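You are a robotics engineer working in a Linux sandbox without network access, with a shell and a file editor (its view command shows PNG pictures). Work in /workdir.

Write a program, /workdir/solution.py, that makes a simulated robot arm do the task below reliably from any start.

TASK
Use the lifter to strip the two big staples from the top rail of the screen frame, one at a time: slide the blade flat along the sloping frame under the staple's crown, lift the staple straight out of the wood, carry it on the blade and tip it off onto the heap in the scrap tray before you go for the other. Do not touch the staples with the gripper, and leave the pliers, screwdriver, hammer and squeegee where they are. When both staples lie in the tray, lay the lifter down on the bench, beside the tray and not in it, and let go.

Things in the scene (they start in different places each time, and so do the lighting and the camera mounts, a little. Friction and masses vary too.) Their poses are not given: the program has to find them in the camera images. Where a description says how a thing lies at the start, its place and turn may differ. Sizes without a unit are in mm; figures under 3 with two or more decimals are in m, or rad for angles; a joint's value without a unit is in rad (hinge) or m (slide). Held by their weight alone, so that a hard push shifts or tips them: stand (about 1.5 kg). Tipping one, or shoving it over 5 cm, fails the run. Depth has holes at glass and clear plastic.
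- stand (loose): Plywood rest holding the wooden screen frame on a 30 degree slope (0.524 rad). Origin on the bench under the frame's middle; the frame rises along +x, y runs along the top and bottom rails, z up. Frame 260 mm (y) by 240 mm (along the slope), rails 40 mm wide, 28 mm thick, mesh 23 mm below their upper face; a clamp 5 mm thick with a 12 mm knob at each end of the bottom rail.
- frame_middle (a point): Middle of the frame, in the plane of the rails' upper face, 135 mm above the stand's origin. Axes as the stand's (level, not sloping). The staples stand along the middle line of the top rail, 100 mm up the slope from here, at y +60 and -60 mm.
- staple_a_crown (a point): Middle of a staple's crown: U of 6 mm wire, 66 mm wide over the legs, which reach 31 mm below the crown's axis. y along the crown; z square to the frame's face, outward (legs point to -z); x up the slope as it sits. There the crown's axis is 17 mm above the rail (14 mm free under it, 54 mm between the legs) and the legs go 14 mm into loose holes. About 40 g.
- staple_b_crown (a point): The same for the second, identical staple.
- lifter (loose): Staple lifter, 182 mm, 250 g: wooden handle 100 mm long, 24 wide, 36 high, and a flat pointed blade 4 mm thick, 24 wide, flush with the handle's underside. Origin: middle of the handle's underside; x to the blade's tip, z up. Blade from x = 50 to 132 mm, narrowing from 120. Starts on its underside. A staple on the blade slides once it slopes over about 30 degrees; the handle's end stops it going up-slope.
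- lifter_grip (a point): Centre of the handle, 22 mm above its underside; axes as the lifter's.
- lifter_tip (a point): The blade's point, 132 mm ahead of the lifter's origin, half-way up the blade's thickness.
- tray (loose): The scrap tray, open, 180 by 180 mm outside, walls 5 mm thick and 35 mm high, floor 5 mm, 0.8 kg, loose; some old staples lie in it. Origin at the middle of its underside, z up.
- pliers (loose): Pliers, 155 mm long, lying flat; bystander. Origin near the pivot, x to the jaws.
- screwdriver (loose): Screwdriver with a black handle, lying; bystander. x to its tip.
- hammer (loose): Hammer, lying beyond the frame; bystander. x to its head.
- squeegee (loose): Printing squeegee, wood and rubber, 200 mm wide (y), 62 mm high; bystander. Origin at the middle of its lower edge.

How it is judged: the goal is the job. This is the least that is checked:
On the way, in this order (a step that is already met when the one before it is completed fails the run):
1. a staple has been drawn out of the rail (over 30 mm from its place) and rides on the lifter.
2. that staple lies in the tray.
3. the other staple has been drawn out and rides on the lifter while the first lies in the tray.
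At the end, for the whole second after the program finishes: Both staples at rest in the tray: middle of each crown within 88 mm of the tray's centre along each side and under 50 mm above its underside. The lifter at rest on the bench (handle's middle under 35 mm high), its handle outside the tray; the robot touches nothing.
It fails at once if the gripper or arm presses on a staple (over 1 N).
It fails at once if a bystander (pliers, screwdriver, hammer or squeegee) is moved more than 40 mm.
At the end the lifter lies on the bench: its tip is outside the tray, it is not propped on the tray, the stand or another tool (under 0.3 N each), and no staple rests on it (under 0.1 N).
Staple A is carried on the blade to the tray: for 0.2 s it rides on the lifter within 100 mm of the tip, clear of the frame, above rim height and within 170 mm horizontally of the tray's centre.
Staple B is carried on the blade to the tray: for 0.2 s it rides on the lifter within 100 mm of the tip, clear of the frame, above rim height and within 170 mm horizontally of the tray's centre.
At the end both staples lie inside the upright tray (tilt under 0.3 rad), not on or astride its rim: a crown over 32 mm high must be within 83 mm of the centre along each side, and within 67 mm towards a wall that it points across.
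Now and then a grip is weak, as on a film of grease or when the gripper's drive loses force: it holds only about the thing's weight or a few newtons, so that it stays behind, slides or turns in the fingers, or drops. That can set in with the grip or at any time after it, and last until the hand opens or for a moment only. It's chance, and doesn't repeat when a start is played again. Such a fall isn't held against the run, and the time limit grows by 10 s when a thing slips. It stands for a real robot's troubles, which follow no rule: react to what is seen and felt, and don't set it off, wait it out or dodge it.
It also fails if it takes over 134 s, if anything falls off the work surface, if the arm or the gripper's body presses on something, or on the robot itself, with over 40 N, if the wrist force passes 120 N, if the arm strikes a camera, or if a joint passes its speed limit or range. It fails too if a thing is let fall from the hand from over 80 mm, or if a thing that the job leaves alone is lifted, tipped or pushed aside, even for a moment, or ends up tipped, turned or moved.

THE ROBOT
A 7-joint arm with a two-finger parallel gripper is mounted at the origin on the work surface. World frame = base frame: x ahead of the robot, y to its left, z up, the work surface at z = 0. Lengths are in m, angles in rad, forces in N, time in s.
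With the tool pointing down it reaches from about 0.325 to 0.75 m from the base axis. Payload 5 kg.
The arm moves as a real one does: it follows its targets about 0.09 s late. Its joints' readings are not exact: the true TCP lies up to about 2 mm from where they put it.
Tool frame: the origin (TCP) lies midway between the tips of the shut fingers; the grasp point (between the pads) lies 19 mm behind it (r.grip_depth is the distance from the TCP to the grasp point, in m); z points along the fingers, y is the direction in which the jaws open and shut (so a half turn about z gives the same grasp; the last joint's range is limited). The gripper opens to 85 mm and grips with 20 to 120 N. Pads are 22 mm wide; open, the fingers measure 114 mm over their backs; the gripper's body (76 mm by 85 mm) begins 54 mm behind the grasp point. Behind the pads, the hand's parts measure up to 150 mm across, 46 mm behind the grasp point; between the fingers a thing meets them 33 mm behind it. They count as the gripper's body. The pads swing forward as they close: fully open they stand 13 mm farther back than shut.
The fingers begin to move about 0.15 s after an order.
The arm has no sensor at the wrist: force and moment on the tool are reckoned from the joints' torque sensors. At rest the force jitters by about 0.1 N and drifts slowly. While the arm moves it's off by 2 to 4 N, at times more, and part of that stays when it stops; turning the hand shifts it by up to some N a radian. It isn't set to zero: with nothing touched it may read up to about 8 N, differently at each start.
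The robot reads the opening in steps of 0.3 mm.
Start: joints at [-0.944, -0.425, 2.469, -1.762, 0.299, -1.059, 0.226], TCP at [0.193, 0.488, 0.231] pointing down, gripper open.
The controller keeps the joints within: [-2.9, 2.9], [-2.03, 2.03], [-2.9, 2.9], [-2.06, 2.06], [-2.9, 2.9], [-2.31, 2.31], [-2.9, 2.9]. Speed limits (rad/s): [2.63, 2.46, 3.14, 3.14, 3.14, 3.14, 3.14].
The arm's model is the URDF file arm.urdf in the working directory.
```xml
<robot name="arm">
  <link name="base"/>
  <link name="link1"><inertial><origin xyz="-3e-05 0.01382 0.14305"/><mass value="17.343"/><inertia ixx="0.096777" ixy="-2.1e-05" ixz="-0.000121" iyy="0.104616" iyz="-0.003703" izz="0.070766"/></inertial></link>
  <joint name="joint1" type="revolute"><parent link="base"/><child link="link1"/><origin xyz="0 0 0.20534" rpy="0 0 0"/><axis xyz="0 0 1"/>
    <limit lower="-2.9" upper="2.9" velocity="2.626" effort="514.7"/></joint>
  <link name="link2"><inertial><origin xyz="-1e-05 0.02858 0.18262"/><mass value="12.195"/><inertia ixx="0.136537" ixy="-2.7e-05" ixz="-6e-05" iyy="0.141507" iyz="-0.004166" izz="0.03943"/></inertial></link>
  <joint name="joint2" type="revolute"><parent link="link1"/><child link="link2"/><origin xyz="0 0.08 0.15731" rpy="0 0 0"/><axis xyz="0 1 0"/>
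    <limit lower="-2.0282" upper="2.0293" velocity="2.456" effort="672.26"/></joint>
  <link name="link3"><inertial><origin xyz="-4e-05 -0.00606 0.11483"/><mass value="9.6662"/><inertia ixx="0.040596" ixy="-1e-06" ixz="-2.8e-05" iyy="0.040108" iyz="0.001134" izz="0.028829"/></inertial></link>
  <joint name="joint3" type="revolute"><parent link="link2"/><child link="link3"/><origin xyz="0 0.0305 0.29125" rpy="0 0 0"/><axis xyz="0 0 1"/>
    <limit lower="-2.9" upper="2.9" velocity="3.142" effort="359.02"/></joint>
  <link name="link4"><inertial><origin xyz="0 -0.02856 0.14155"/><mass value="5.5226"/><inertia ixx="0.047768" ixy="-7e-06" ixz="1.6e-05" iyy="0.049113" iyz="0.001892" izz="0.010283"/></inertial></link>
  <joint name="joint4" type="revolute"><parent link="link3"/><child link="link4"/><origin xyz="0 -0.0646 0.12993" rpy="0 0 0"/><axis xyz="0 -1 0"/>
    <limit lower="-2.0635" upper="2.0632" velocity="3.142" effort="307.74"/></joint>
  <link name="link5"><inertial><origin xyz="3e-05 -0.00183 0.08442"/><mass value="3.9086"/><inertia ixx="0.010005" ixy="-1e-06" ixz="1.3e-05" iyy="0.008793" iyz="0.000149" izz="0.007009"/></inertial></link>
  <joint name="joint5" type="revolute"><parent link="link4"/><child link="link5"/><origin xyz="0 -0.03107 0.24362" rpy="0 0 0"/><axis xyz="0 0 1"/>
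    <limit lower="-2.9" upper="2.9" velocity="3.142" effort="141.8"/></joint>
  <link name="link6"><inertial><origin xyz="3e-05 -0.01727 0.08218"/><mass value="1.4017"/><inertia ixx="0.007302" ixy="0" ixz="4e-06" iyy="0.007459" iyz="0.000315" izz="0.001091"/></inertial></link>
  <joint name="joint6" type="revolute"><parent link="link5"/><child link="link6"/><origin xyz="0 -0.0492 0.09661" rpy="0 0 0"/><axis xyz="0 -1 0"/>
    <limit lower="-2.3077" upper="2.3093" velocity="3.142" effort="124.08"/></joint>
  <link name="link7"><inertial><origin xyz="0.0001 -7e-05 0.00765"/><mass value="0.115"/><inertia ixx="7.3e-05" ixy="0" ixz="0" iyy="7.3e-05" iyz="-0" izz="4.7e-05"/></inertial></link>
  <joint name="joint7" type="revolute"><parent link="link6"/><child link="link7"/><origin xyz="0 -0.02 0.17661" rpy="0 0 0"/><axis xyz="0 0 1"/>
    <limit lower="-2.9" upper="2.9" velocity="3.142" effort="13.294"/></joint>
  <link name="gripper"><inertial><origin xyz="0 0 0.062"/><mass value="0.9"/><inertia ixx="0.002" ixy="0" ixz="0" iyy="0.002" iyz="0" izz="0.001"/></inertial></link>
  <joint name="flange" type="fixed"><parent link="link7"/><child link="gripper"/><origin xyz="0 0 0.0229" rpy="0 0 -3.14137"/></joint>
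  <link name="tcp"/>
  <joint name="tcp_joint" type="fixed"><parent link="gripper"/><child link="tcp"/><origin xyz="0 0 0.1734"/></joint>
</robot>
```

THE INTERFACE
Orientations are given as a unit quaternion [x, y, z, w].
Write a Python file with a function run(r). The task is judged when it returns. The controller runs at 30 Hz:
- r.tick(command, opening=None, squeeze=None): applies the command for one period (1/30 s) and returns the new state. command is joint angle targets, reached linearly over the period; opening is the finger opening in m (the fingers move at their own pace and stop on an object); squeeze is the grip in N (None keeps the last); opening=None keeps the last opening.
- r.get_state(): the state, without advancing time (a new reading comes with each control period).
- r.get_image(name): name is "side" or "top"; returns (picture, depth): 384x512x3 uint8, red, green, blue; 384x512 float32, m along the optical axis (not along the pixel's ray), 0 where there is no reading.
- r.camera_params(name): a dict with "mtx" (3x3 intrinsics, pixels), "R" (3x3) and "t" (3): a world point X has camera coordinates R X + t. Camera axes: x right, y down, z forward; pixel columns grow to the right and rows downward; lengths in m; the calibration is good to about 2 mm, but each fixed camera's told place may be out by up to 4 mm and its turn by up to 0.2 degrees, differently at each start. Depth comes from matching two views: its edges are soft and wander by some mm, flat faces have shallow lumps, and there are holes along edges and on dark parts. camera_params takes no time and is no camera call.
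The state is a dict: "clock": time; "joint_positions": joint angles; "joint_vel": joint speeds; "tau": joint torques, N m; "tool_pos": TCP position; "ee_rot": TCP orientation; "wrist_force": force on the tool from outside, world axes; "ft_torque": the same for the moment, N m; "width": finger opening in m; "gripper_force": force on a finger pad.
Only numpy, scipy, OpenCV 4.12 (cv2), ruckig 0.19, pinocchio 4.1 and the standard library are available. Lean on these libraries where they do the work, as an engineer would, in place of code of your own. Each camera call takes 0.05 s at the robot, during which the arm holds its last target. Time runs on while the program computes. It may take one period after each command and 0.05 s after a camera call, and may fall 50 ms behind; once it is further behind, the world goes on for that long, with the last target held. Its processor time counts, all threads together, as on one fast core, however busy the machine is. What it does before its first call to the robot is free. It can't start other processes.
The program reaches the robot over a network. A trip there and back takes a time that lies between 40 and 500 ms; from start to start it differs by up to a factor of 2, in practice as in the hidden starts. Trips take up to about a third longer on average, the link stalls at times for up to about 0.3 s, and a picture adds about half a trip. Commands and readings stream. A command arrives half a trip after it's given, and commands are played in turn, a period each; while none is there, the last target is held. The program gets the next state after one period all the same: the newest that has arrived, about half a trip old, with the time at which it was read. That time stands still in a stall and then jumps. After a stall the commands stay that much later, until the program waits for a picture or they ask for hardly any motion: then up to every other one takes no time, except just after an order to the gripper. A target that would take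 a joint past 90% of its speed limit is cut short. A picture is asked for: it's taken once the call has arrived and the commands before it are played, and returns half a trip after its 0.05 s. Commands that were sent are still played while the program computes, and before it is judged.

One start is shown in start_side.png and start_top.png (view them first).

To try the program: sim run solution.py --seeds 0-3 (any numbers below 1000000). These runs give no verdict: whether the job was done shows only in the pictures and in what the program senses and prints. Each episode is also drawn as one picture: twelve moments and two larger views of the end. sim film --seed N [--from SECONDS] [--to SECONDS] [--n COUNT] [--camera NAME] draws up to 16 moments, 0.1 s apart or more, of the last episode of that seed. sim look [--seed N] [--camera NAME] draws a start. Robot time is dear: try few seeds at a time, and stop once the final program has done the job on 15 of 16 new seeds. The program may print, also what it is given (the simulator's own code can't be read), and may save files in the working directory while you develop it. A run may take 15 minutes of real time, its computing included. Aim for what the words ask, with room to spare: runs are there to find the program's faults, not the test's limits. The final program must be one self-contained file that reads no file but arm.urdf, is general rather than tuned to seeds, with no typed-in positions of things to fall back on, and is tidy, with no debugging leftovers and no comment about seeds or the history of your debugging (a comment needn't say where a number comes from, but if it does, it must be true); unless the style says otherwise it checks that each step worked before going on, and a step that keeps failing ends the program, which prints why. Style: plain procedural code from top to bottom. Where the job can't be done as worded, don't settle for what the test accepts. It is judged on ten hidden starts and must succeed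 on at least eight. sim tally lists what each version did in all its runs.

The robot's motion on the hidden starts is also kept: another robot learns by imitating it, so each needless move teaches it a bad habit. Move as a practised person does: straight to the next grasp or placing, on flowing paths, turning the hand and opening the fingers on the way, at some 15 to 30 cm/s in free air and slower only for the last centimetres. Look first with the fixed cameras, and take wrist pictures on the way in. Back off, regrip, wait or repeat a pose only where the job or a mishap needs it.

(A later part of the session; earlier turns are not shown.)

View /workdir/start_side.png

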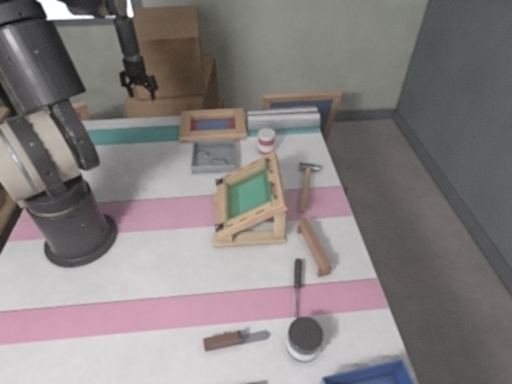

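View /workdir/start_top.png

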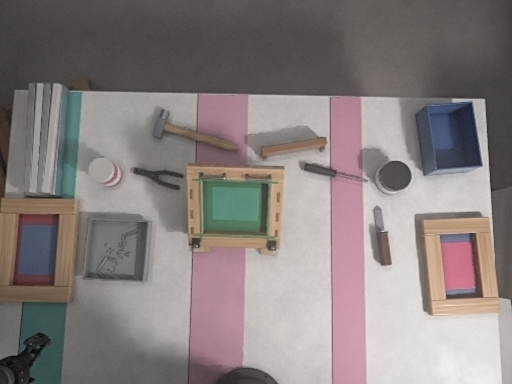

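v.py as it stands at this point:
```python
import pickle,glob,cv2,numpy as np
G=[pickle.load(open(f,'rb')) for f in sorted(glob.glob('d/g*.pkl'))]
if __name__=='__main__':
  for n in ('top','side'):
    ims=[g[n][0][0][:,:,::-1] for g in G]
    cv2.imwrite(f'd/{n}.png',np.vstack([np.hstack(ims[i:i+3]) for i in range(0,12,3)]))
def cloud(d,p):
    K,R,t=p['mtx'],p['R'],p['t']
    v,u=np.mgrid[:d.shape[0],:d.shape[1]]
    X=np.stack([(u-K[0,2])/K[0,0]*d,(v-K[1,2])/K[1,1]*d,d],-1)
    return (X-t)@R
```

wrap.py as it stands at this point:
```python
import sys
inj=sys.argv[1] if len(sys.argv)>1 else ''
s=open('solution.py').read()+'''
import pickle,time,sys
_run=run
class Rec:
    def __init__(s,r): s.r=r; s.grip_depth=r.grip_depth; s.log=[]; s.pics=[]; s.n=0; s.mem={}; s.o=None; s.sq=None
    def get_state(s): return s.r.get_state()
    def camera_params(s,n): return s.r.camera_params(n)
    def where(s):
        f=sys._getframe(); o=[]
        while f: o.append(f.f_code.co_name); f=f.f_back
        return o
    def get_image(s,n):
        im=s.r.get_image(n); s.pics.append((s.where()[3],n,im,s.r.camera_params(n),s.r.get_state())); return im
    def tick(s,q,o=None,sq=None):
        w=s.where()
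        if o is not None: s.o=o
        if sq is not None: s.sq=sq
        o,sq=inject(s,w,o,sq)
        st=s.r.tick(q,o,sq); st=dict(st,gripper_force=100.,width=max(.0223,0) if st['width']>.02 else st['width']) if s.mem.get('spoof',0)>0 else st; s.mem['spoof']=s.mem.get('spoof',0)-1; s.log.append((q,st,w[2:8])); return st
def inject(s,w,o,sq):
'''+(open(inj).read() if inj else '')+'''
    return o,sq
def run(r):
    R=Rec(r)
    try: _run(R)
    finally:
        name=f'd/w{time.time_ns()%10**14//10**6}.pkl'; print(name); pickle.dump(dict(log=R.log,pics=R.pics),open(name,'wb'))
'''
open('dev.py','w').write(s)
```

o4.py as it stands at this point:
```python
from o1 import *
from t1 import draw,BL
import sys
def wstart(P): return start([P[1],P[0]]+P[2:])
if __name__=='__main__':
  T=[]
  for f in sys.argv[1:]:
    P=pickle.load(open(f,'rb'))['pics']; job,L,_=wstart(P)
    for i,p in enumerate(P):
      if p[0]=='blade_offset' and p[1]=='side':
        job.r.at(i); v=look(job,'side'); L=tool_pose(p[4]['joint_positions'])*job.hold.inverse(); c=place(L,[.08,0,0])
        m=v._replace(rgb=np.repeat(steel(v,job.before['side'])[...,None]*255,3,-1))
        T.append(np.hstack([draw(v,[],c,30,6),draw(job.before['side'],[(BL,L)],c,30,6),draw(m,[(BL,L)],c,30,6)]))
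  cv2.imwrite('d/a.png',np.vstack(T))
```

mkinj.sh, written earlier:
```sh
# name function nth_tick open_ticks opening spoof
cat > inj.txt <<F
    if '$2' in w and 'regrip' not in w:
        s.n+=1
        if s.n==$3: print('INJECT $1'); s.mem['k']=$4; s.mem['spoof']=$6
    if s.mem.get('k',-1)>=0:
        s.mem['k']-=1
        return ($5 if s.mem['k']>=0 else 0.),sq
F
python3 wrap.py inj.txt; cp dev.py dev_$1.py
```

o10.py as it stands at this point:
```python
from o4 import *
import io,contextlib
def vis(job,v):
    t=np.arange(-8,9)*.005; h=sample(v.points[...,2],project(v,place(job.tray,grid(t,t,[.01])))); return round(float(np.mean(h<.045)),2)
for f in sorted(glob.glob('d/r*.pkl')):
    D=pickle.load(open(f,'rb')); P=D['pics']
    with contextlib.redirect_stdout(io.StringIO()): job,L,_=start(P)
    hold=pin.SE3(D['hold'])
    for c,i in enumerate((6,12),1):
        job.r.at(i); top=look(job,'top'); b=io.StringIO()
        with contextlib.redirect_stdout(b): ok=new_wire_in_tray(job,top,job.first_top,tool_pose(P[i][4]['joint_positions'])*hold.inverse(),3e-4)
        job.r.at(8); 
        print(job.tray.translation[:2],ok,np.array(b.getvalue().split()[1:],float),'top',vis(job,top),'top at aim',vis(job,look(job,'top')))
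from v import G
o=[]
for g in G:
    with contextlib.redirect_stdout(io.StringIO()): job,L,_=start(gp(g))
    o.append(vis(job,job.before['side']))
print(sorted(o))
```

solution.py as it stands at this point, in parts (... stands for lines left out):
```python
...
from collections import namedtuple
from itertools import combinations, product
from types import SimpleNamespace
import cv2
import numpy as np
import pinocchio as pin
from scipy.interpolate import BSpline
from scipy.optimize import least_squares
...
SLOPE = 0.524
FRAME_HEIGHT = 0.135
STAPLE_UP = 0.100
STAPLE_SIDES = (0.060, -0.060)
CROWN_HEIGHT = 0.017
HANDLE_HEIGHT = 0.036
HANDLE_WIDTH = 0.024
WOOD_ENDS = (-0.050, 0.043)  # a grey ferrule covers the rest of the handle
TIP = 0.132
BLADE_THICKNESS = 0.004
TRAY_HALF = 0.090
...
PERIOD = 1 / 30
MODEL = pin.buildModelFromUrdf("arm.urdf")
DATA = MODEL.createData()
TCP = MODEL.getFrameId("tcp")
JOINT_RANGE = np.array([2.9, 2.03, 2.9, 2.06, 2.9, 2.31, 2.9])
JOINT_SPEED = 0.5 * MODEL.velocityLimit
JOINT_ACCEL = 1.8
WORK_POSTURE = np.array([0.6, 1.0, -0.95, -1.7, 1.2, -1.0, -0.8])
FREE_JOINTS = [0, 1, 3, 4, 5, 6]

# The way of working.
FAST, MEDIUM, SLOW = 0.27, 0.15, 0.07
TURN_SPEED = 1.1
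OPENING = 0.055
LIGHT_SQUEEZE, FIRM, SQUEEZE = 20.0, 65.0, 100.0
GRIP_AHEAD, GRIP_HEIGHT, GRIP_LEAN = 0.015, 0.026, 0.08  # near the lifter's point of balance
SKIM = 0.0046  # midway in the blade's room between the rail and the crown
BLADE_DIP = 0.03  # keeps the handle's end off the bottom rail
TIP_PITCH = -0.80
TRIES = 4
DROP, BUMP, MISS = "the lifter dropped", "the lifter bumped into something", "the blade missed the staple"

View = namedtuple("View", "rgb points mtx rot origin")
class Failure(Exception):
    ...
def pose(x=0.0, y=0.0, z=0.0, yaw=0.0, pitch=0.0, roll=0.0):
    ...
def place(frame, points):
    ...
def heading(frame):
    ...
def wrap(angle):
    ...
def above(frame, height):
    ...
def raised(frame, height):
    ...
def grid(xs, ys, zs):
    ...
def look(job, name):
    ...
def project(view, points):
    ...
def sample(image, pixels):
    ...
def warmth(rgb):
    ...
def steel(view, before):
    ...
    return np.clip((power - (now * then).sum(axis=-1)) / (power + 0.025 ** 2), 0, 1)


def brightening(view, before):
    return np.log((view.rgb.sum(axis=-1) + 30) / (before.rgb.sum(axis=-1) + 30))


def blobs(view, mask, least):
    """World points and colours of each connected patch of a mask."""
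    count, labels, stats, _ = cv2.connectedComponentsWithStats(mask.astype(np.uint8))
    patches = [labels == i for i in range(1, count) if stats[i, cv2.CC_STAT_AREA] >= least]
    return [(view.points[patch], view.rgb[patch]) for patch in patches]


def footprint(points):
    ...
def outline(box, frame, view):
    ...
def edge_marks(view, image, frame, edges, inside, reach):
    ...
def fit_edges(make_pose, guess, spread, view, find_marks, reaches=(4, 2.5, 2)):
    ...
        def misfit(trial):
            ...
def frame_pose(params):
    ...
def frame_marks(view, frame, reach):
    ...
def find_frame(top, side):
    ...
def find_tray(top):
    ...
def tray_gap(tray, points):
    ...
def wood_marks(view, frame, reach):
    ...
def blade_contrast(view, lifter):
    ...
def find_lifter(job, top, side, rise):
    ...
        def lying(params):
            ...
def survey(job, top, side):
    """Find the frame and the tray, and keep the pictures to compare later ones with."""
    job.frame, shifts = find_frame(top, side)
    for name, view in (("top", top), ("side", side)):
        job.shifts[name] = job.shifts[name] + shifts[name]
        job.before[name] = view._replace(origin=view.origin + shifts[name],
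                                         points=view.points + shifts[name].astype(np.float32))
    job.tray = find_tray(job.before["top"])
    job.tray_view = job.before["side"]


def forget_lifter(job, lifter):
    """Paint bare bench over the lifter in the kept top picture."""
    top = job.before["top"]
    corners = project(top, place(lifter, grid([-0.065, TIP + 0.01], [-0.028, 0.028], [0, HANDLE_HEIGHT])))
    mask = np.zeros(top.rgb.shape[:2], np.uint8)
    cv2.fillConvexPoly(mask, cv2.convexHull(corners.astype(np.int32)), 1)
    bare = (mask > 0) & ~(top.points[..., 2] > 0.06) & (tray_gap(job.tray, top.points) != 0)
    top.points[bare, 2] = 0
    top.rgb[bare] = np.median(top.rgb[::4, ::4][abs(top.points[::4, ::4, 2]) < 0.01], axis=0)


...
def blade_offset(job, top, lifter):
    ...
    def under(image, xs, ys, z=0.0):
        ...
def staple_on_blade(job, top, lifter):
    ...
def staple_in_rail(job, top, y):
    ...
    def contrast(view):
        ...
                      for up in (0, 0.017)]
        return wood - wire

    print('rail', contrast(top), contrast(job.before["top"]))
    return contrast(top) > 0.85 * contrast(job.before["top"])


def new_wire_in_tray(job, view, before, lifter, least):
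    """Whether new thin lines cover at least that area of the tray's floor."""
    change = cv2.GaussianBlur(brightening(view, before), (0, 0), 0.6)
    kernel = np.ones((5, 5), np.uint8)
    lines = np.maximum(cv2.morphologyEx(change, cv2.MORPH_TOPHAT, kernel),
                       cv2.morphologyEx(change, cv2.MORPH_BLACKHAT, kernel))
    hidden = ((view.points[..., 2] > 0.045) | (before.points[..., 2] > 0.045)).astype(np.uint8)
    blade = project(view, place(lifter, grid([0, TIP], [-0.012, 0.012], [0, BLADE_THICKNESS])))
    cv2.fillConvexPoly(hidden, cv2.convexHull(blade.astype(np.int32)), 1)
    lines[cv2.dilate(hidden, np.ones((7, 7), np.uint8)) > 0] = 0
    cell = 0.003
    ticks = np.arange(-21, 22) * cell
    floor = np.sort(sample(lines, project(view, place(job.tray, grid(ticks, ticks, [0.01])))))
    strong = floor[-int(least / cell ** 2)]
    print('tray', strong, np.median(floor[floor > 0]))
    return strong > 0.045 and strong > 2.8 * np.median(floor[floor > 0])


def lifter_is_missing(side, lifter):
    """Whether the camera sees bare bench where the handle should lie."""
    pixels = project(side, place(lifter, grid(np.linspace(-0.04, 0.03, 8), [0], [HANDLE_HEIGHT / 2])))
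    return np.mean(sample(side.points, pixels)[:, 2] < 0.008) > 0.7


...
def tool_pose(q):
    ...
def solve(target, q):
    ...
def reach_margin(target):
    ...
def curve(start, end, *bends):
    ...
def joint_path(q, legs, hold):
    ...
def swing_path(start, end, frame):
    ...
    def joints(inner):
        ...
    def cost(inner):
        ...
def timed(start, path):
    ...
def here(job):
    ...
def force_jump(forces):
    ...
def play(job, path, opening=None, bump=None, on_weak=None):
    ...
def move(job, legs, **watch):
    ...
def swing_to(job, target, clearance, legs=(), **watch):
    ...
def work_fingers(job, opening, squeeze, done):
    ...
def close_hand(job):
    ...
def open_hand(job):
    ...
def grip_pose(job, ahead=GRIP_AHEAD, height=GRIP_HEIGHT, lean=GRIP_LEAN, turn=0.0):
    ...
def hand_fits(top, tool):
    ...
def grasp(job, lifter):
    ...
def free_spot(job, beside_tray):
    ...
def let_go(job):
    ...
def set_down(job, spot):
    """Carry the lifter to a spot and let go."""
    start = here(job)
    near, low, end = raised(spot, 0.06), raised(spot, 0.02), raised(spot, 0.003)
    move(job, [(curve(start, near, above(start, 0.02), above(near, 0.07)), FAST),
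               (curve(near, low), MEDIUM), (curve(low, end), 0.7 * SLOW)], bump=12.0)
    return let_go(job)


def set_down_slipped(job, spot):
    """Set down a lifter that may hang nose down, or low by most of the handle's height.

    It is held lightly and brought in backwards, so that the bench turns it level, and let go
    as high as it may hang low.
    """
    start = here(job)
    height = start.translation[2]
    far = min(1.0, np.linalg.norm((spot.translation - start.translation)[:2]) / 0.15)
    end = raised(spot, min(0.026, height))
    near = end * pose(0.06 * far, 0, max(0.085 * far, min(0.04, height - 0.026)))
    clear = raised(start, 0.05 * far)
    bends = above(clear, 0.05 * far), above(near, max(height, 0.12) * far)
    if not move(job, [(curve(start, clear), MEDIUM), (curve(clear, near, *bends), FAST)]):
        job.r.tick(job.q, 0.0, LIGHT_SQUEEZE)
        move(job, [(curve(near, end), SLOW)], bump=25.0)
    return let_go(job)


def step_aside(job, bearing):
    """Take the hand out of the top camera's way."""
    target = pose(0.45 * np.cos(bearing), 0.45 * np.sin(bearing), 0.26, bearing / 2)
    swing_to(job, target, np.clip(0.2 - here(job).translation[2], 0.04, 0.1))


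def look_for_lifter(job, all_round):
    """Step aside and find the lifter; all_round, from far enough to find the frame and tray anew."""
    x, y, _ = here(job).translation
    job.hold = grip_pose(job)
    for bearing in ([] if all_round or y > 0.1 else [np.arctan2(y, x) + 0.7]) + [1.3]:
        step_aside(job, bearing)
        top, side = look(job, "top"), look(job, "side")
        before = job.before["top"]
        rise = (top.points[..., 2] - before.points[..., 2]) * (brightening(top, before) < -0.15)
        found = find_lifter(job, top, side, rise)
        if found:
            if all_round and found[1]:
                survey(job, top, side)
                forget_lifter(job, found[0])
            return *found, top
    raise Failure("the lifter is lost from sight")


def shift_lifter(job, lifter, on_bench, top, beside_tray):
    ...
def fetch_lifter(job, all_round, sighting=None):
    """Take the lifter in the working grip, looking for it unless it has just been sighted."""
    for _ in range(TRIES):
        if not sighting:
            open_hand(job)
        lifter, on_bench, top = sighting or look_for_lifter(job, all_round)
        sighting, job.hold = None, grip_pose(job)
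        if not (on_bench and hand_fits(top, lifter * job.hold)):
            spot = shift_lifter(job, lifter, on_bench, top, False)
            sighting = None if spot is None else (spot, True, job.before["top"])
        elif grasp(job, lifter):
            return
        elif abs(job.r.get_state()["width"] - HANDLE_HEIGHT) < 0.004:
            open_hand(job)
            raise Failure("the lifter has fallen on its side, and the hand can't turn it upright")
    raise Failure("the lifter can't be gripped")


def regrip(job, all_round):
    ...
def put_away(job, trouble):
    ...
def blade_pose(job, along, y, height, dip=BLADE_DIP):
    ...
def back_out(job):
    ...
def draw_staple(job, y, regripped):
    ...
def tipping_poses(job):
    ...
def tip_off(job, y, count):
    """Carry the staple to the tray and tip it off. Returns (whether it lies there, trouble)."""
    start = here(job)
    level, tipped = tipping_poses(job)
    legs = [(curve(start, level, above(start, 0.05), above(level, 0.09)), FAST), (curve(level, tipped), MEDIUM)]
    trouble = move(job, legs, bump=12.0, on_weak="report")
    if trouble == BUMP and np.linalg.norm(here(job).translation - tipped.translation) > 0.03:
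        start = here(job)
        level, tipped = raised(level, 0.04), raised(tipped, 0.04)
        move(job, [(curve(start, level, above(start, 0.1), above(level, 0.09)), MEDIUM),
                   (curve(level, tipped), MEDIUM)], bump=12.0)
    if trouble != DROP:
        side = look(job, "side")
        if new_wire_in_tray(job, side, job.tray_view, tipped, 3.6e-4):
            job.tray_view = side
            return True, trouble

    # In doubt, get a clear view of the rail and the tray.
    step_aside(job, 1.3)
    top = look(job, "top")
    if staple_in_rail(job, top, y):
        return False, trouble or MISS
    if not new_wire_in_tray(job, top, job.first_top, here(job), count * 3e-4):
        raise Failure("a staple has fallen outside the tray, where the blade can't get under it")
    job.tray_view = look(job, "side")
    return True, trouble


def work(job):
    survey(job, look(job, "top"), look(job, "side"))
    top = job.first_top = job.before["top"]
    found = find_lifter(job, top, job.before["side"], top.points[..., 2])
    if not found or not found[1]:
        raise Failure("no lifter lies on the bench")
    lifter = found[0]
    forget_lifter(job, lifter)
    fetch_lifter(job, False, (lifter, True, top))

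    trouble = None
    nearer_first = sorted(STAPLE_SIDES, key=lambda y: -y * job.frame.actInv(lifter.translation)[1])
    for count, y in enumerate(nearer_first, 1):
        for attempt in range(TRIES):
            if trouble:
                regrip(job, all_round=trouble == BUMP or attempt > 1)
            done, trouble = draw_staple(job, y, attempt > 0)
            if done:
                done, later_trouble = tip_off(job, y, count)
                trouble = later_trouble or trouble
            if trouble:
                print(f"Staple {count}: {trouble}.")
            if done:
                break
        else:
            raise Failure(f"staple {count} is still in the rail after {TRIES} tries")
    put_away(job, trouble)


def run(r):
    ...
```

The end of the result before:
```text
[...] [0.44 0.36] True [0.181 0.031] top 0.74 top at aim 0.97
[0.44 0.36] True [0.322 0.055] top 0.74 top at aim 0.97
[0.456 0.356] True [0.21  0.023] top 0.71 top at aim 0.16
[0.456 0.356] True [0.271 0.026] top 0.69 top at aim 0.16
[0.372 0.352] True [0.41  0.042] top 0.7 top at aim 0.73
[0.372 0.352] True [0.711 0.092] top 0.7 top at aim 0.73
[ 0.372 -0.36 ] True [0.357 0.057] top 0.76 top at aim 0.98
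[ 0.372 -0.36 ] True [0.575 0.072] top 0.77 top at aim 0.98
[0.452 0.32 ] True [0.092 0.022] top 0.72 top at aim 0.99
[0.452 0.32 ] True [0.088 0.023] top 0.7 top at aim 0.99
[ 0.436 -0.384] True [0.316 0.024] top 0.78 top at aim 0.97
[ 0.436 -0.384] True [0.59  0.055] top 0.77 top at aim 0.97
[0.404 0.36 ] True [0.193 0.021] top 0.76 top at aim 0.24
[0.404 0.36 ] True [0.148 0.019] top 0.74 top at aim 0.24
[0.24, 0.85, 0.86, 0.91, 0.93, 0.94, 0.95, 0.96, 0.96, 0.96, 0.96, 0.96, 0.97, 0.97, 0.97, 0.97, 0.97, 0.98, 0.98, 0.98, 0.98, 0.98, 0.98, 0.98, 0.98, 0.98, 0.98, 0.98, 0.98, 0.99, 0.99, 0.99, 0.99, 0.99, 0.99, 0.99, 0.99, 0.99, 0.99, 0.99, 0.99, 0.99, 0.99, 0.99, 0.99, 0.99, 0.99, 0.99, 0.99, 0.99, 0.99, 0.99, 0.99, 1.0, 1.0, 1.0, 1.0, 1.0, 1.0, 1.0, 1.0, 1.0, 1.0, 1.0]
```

```bash
cd /workdir; python3 - <<'E'
s=open('solution.py').read()
def rep(a,b):
    global s
    assert a in s,a
    s=s.replace(a,b)
i=s.index('def new_wire_in_tray'); j=s.index('def lifter_is_missing')
s=s[:i]+'''def staples_in_tray(job, name, view, lifter, count):
    """Whether enough new thin lines show on the tray's floor for it to hold count of our staples."""
    before, known = job.tray_views[name]
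    change = cv2.GaussianBlur(brightening(view, before), (0, 0), 0.6)
    kernel = np.ones((5, 5), np.uint8)
    lines = np.maximum(cv2.morphologyEx(change, cv2.MORPH_TOPHAT, kernel),
                       cv2.morphologyEx(change, cv2.MORPH_BLACKHAT, kernel))
    hidden = ((view.points[..., 2] > 0.045) | (before.points[..., 2] > 0.045)
              | silhouette(view, lifter, [0, TIP], HANDLE_WIDTH / 2, BLADE_THICKNESS)
              | silhouette(view, lifter, [0, 2 * GRIP_AHEAD], 0.03, 0.06))
    lines[cv2.dilate(hidden.astype(np.uint8), np.ones((7, 7), np.uint8)) > 0] = 0
    ticks = np.arange(-0.063, 0.064, 0.003)
    floor = np.sort(sample(lines, project(view, place(job.tray, grid(ticks, ticks, [0.01])))))
    floor, cells = floor[floor > 0], 36 * (count - known)
    print('tray', name, floor[-cells], np.median(floor), len(floor))
    # The top camera's sharper picture also shows the edges of shadows more strongly.
    least = {"side": 0.045, "top": 0.1}[name]
    if len(floor) < 4 * cells or floor[-cells] < max(least, 2.8 * np.median(floor)):
        return False
    job.tray_views[name] = view, count
    return True


'''+s[j:]
rep('''def blobs(''','''def silhouette(view, frame, ends, half_width, height):
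    """The pixels covered by a box that stands on a frame's x axis."""
    corners = project(view, place(frame, grid(ends, [-half_width, half_width], [0, height])))
    mask = np.zeros(view.rgb.shape[:2], np.uint8)
    return cv2.fillConvexPoly(mask, cv2.convexHull(corners.astype(np.int32)), 1) > 0


def blobs(''')
rep('''    corners = project(top, place(lifter, grid([-0.065, TIP + 0.01], [-0.028, 0.028], [0, HANDLE_HEIGHT])))
    mask = np.zeros(top.rgb.shape[:2], np.uint8)
    cv2.fillConvexPoly(mask, cv2.convexHull(corners.astype(np.int32)), 1)
    bare = (mask > 0) & ~''','''    bare = silhouette(top, lifter, [-0.065, TIP + 0.01], 0.028, HANDLE_HEIGHT)
    bare &= ~''')
rep('''    job.tray_view = job.before["side"]\n''','')
rep('''    if trouble != DROP:
        side = look(job, "side")
        if new_wire_in_tray(job, side, job.tray_view, tipped, 3.6e-4):
            job.tray_view = side
            return True, trouble
''','''    if job.loaded and any(staples_in_tray(job, name, look(job, name), here(job), count)
                          for name in ("side", "top")):
        return True, trouble
''')
rep('''    if not new_wire_in_tray(job, top, job.first_top, here(job), count * 3e-4):
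        raise Failure("a staple has fallen outside the tray, where the blade can't get under it")
    job.tray_view = look(job, "side")
''','''    if not staples_in_tray(job, "top", top, here(job), count):
        raise Failure("a staple is neither in the rail nor in the tray, and the blade can't pick it up")
''')
rep('''    top = job.first_top = job.before["top"]
''','''    job.tray_views = {name: (view, 0) for name, view in job.before.items()}
    top = job.before["top"]
''')
rep('''(curve(low, end), 0.7 * SLOW)], bump=12.0)
    return let_go''','''(curve(low, end), 0.7 * SLOW)], opening=EASED, bump=12.0)
    return let_go''')
rep('''    """Carry the lifter to a spot and let go."""''','''    """Carry the lifter to a spot, easing the grip so that it can give on the bench, and let go."""''')
rep('''        job.r.tick(job.q, 0.0, LIGHT_SQUEEZE)
        move(job, [(curve(near, end), SLOW)], bump=25.0)''','''        move(job, [(curve(near, end), SLOW)], opening=EASED if firm else None, bump=25.0)''')
rep('''    height = start.translation[2]
''','''    height, firm = start.translation[2], job.r.get_state()["gripper_force"] > FIRM
''')
rep("OPENING = 0.055\n","OPENING = 0.055\nEASED = HANDLE_WIDTH - 0.0006  # the opening at which the pads press with some 30 N\n")
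open('solution.py','w').write(s)
E
python3 - <<'E'
s=open('/workdir/o10.py').read()
s=s.replace("ok=new_wire_in_tray(job,top,job.first_top,tool_pose(P[i][4]['joint_positions'])*hold.inverse(),3e-4)","ok=[staples_in_tray(job,n,look(job,n),tool_pose(P[i][4]['joint_positions'])*hold.inverse(),c) for n in('side','top')]").replace("    hold=pin","    job.tray_views={n:(v,0) for n,v in job.before.items()}; hold=pin").replace("np.array(b.getvalue().split()[1:],float),'top',vis(job,top),'top at aim',vis(job,look(job,'top'))","b.getvalue().split()")
open('/workdir/o10.py','w').write(s[:s.index('from v import')])
E
python3 o10.py | sed -E 's/(\.[0-9]{3})[0-9]+/\1/g'; sh mkinj.sh c draw_staple 30 2 .0245 30; sh mkinj.sh d put_away 8 3 .0245 30; python3 wrap.py
rm d/log_?; (for x in "c 30" "d 37"; do set -- $x; sim run dev_$1.py --seeds $2-$2 > d/log_$1 2>&1 ; done; sim run dev.py --seeds 34-34 > d/log_z); cat d/log_? | sed -E 's/(\.[0-9]{3})[0-9]+/\1/g' | grep -v trayfit
```

```text
[ 0.476 -0.38 ] [True, True] ['tray', 'side', '0.164', '0.013', '1180', 'tray', 'top', '0.251', '0.035', '1173']
[ 0.476 -0.38 ] [True, True] ['tray', 'side', '0.176', '0.010', '1191', 'tray', 'top', '0.359', '0.019', '1172']
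[0.4   0.284] [True, True] ['tray', 'side', '0.113', '0.025', '1590', 'tray', 'top', '0.170', '0.029', '898']
[0.4   0.284] [True, True] ['tray', 'side', '0.134', '0.035', '1632', 'tray', 'top', '0.171', '0.030', '898']
[ 0.44  -0.344] [True, True] ['tray', 'side', '0.190', '0.012', '1574', 'tray', 'top', '0.262', '0.036', '778']
[ 0.44  -0.344] [True, True] ['tray', 'side', '0.238', '0.013', '1541', 'tray', 'top', '0.432', '0.025', '726']
[ 0.48  -0.292] [True, True] ['tray', 'side', '0.167', '0.016', '1517', 'tray', 'top', '0.212', '0.025', '711']
[ 0.48  -0.292] [True, True] ['tray', 'side', '0.166', '0.015', '1529', 'tray', 'top', '0.283', '0.026', '665']
[ 0.4  -0.32] [True, True] ['tray', 'side', '0.221', '0.024', '1613', 'tray', 'top', '0.276', '0.023', '1022']
[ 0.4  -0.32] [True, True] ['tray', 'side', '0.174', '0.024', '1625', 'tray', 'top', '0.302', '0.028', '939']
[0.48  0.348] [True, True] ['tray', 'side', '0.164', '0.017', '1794', 'tray', 'top', '0.211', '0.025', '1005']
[0.48  0.348] [True, True] ['tray', 'side', '0.242', '0.016', '1796', 'tray', 'top', '0.181', '0.023', '987']
[0.44 0.36] [True, True] ['tray', 'side', '0.118', '0.014', '1690', 'tray', 'top', '0.180', '0.031', '1132']
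[0.44 0.36] [True, True] ['tray', 'side', '0.133', '0.020', '1699', 'tray', 'top', '0.321', '0.038', '1089']
[0.456 0.356] [True, True] ['tray', 'side', '0.101', '0.020', '1744', 'tray', 'top', '0.208', '0.023', '1085']
[0.456 0.356] [True, True] ['tray', 'side', '0.069', '0.017', '1746', 'tray', 'top', '0.224', '0.029', '1063']
[0.372 0.352] [True, True] ['tray', 'side', '0.178', '0.024', '1687', 'tray', 'top', '0.400', '0.042', '1068']
[0.372 0.352] [True, True] ['tray', 'side', '0.121', '0.018', '1687', 'tray', 'top', '0.495', '0.066', '1041']
[ 0.372 -0.36 ] [True, True] ['tray', 'side', '0.121', '0.011', '1617', 'tray', 'top', '0.351', '0.057', '1163']
[ 0.372 -0.36 ] [True, True] ['tray', 'side', '0.140', '0.010', '1626', 'tray', 'top', '0.422', '0.016', '1096']
[0.452 0.32 ] [False, False] ['tray', 'side', '0.036', '0.016', '1732', 'tray', 'top', '0.083', '0.021', '1011']
[0.452 0.32 ] [False, False] ['tray', 'side', '0.032', '0.016', '1732', 'tray', 'top', '0.061', '0.023', '1093']
[ 0.436 -0.384] [True, True] ['tray', 'side', '0.099', '0.011', '1512', 'tray', 'top', '0.307', '0.023', '1010']
[ 0.436 -0.384] [True, True] ['tray', 'side', '0.096', '0.011', '1502', 'tray', 'top', '0.456', '0.024', '989']
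[0.404 0.36 ] [True, True] ['tray', 'side', '0.102', '0.020', '1739', 'tray', 'top', '0.185', '0.020', '1068']
[0.404 0.36 ] [True, True] ['tray', 'side', '0.106', '0.018', '1744', 'tray', 'top', '0.157', '0.018', '1046']
seed 30: ran (29.87 s, 0.15 s of it while the program computed)
  peaks (forces smoothed over 0.04 s; joint_speed as a share of its limit): {'wrist_N': 41.12, 'joint_speed': 0.51}
  printed:
    INJECT c
    blade [-4.    0.52 -5.2   0.71 34.  ]
    on blade [0.09 0.2 ]
    tray side 0.115 0.014 1570
    blade [-6.   -0.74 -5.83  0.71 34.  ]
    on blade [0.19 0.49]
    tray side 0.197 0.014 1589
    Both staples lie in the tray and the lifter lies beside it.
    d/w17032325.pkl
seed 30 drawn, picture: /workdir/pics/film_115_30.png
1 run
seed 37: ran (37.4 s, 0.35 s of it while the program computed)
  peaks (forces smoothed over 0.04 s; joint_speed as a share of its limit): {'wrist_N': 31.63, 'joint_speed': 0.51}
  printed:
    blade [ 3.    3.39 -2.7   0.74 32.  ]
    on blade [0.38 0.45]
    tray side 0.124 0.009 1387
    blade [ 5.   -0.6   0.61  0.76 32.  ]
    on blade [0.01 0.39]
    tray side 0.091 0.009 1357
    INJECT d
    Both staples lie in the tray and the lifter lies beside it.
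    d/w17071136.pkl
seed 37 drawn, picture: /workdir/pics/film_116_37.png
1 run
seed 34: ran (21.04 s, 0.17 s of it while the program computed)
  peaks (forces smoothed over 0.04 s; joint_speed as a share of its limit): {'wrist_N': 34.18, 'joint_speed': 0.42}
  printed:
    blade [-1.   -3.76 -2.65  0.61 30.  ]
    on blade [0.32 0.33]
    tray side 0.038 0.019 421
    tray top 0.060 0.032 785
    rail 0.023 0.062
    tray top 0.095 0.030 1849
    Stopped: a staple is neither in the rail nor in the tray, and the blade can't pick it up.
    d/w17096584.pkl
seed 34 drawn, picture: /workdir/pics/film_117_34.png
1 run
```

```bash
cd /workdir; cat > o11.py <<'E'
from o4 import *
import io,contextlib
for f in sorted(glob.glob('d/[pw]*.pkl')):
    P=pickle.load(open(f,'rb'))['pics']
    if len(P)<5: continue
    with contextlib.redirect_stdout(io.StringIO()): job,L,_=wstart(P) if 'w' in f else start(P)
    tips=0
    for i,p in enumerate(P):
        if p[1]=='top' and (p[0] in('drop','look_for_lifter') or (p[0]=='tip_off' and p[4]['tool_pos'][0]<.2)):
            job.r.i['top']=i; job.tray_views={'top':(job.before['top'],0)}; print(f,p[0],round(p[4]['clock']),end=' '); staples_in_tray(job,'top',look(job,'top'),pose(z=-1),1)
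P=pickle.load(open('d/w17096584.pkl','rb'))['pics']; job,L,_=wstart(P); job.r.i['top']=len(P)-1
cv2.imwrite('d/a.png',np.hstack([draw(v,[],job.tray.translation,40,6) for v in (job.before['top'],look(job,'top'))]))
E
python3 o11.py | sed -E 's/(\.[0-9]{3})[0-9]+/\1/g'
```

View /workdir/d/a.png

```text
d/p1799214954221379272.pkl drop 21 tray top 0.022 0.012 1849
d/p1799214957483337458.pkl drop 26 tray top 0.032 0.017 1849
d/p1799214958543532055.pkl drop 25 tray top 0.027 0.016 1849
d/p1799214965589820125.pkl drop 27 tray top 0.021 0.012 1849
d/p1799214979005899835.pkl drop 21 tray top 0.029 0.012 1849
d/p1799214979066775982.pkl drop 20 tray top 0.029 0.014 1849
d/p1799214983257072732.pkl drop 27 tray top 0.038 0.017 1849
d/w15844199.pkl look_for_lifter 11 tray top 0.184 0.014 1849
d/w15844199.pkl look_for_lifter 22 tray top 0.177 0.014 1849
d/w15879540.pkl look_for_lifter 34 tray top 0.357 0.024 1849
d/w16207008.pkl look_for_lifter 12 tray top 0.031 0.015 1849
d/w16207008.pkl look_for_lifter 21 tray top 0.029 0.015 1849
d/w16207008.pkl look_for_lifter 33 tray top 0.030 0.015 1849
d/w16281786.pkl look_for_lifter 33 tray top 0.174 0.021 1849
d/w16361572.pkl look_for_lifter 21 tray top 0.140 0.024 1849
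d/w16401995.pkl tip_off 20 tray top 0.253 0.021 1848
d/w16401995.pkl tip_off 34 tray top 0.283 0.025 1849
d/w16447470.pkl look_for_lifter 13 tray top 0.028 0.014 1849
d/w16657269.pkl look_for_lifter 17 tray top 0.036 0.017 1849
d/w16657269.pkl look_for_lifter 35 tray top 0.166 0.022 1849
d/w16773056.pkl look_for_lifter 16 tray top 0.048 0.027 1109
d/w16773056.pkl look_for_lifter 27 
Traceback (most recent call last):
  File "/workdir/o11.py", line 10, in <module>
    job.r.i['top']=i; job.tray_views={'top':(job.before['top'],0)}; print(f,p[0],round(p[4]['clock']),end=' '); staples_in_tray(job,'top',look(job,'top'),pose(z=-1),1)
                                                                                                                ~~~~~~~~~~~~~~~^^^^^^^^^^^^^^^^^^^^^^^^^^^^^^^^^^^^^^^^
  File "/workdir/solution.py", line 415, in staples_in_tray
    print('tray', name, floor[-cells], np.median(floor), len(floor))
                        ~~~~~^^^^^^^^
IndexError: index -36 is out of bounds for axis 0 with size 0
```

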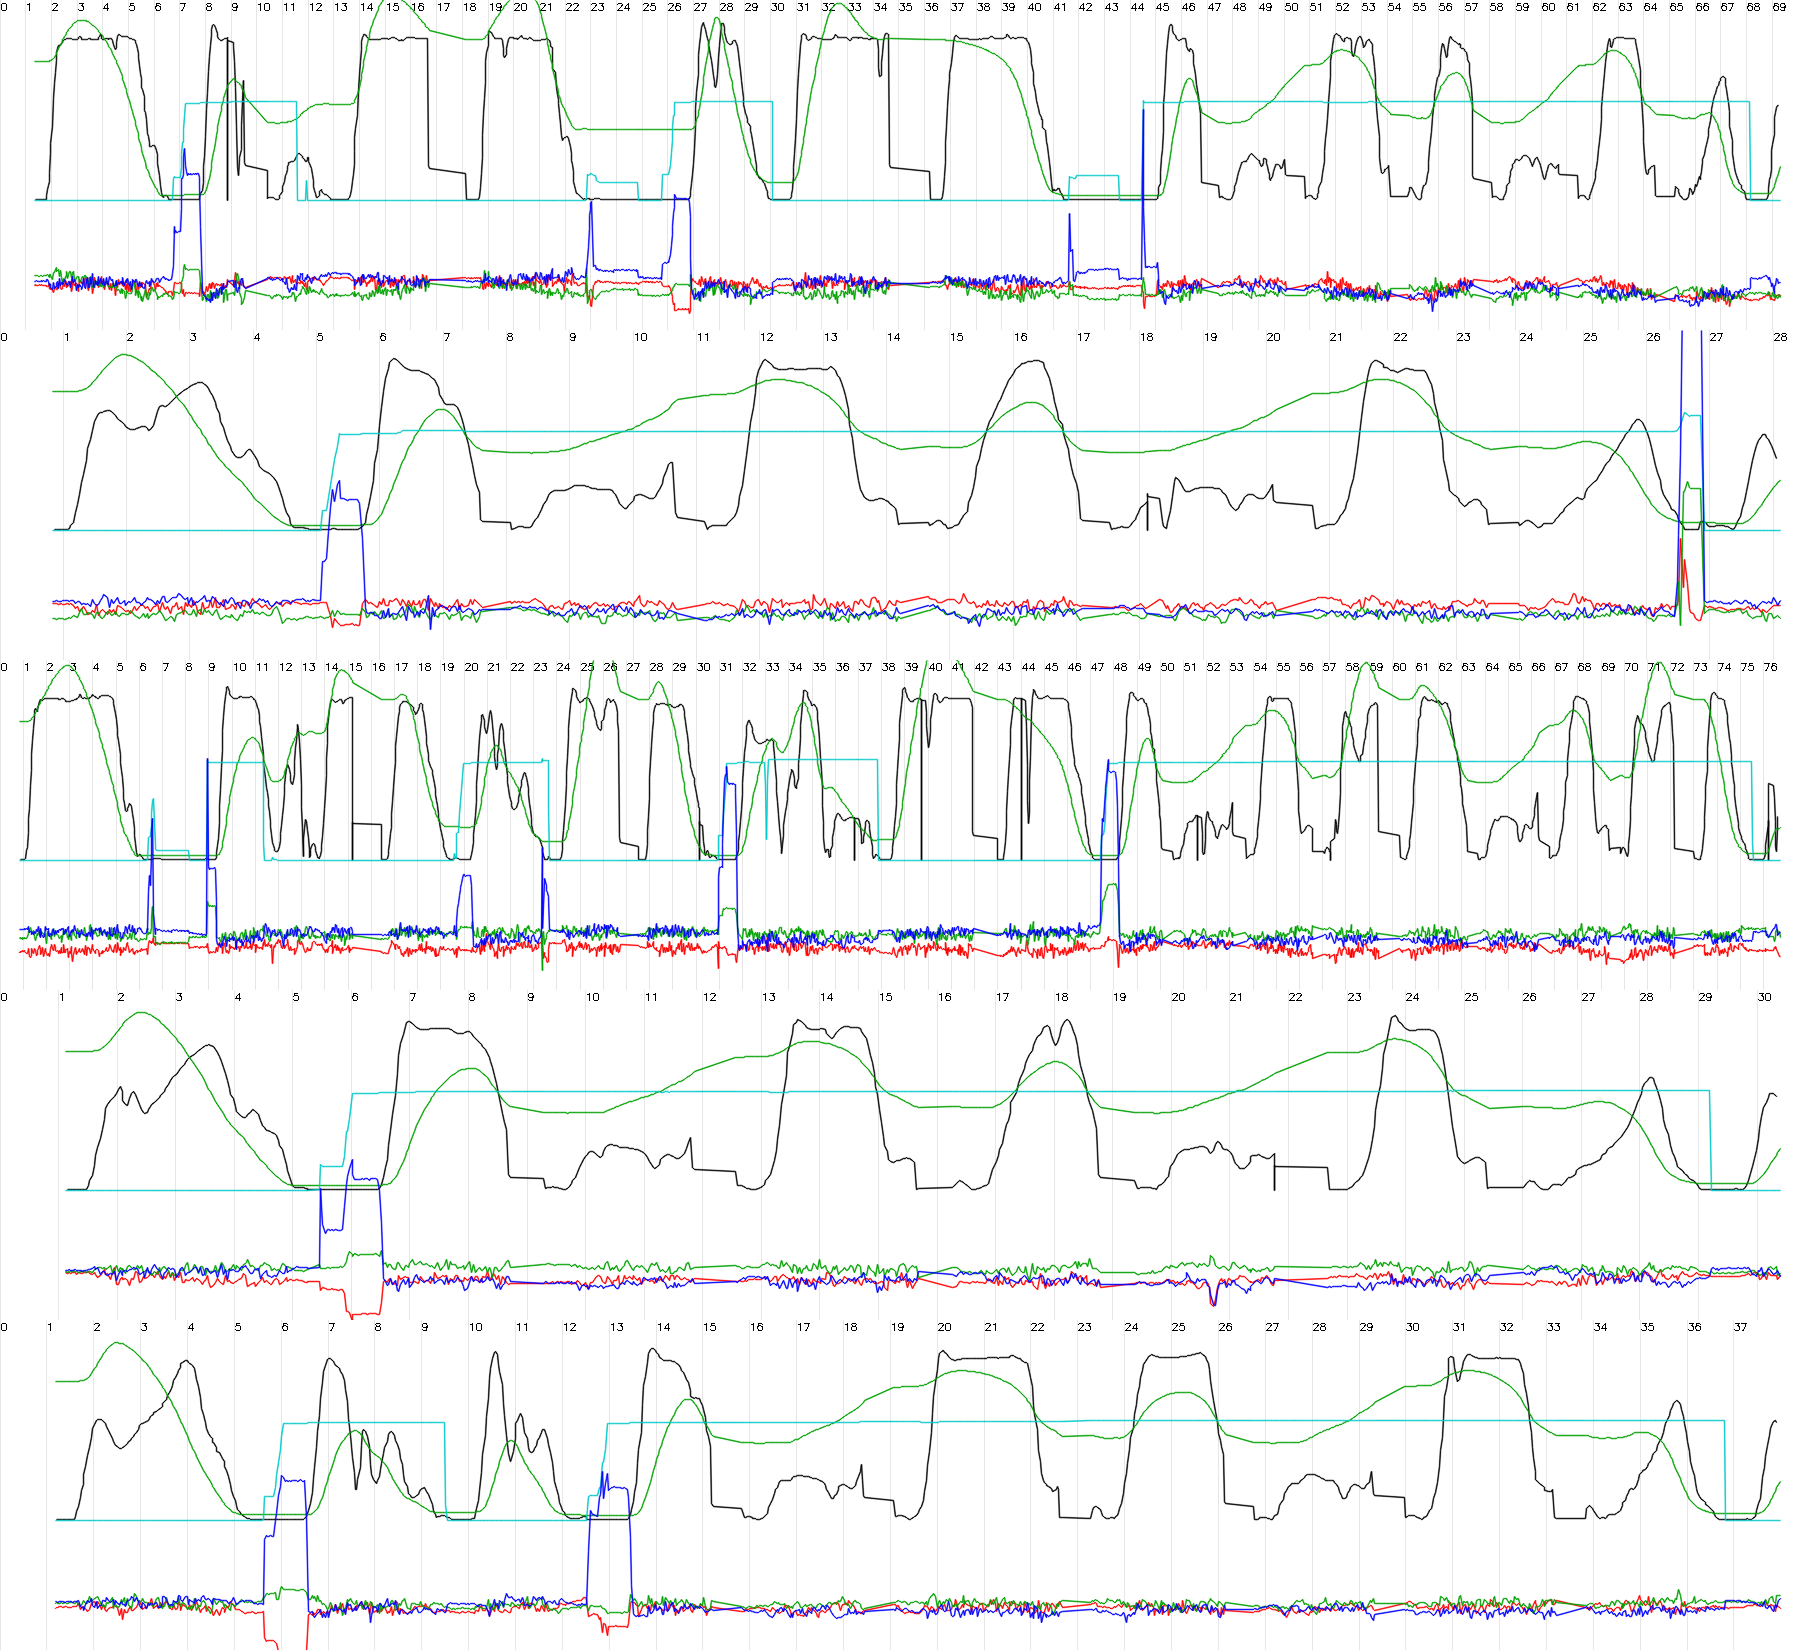

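```bash
cd /workdir; cat > o12.py <<'E'
from o4 import *
rows=[]
for f,t in (('d/w15844199.pkl',11),('d/w16657269.pkl',35),('d/w16361572.pkl',21),('d/w17096584.pkl',20)):
    P=pickle.load(open(f,'rb'))['pics']; job,L,_=wstart(P)
    i=min([i for i,p in enumerate(P) if p[1]=='top'],key=lambda i:abs(P[i][4]['clock']-t))
    a,b=P[0][2][0].astype(np.float32),P[i][2][0].astype(np.float32)
    print(cv2.phaseCorrelate(a[80:200].mean(2),b[80:200].mean(2)),abs(P[0][3]['t']-P[i][3]['t']).max())
    d=np.clip(128+400*np.log((b.sum(2)+30)/(a.sum(2)+30)),0,255)
    rows.append(np.hstack([a[60:,:,::-1],b[60:,:,::-1],np.dstack([d]*3)[60:]]))
cv2.imwrite('d/a.png',np.vstack(rows).astype(np.uint8))
E
python3 o12.py
```

View /workdir/d/a.png

```text
trayfit 0.010686164
((0.006541439575414643, 0.02514879999358044), 0.9792701239387195) 0.0
trayfit 0.0131878285
((-0.004140354346304775, -0.020098065754119432), 0.9273933116346598) 0.0
trayfit 0.013095056
((0.016971681213675538, -0.053714130715604824), 0.8355108820522825) 0.0
trayfit 0.011794231
((0.0293641432950551, -0.009536283224434783), 0.9718295648694039) 0.0
```

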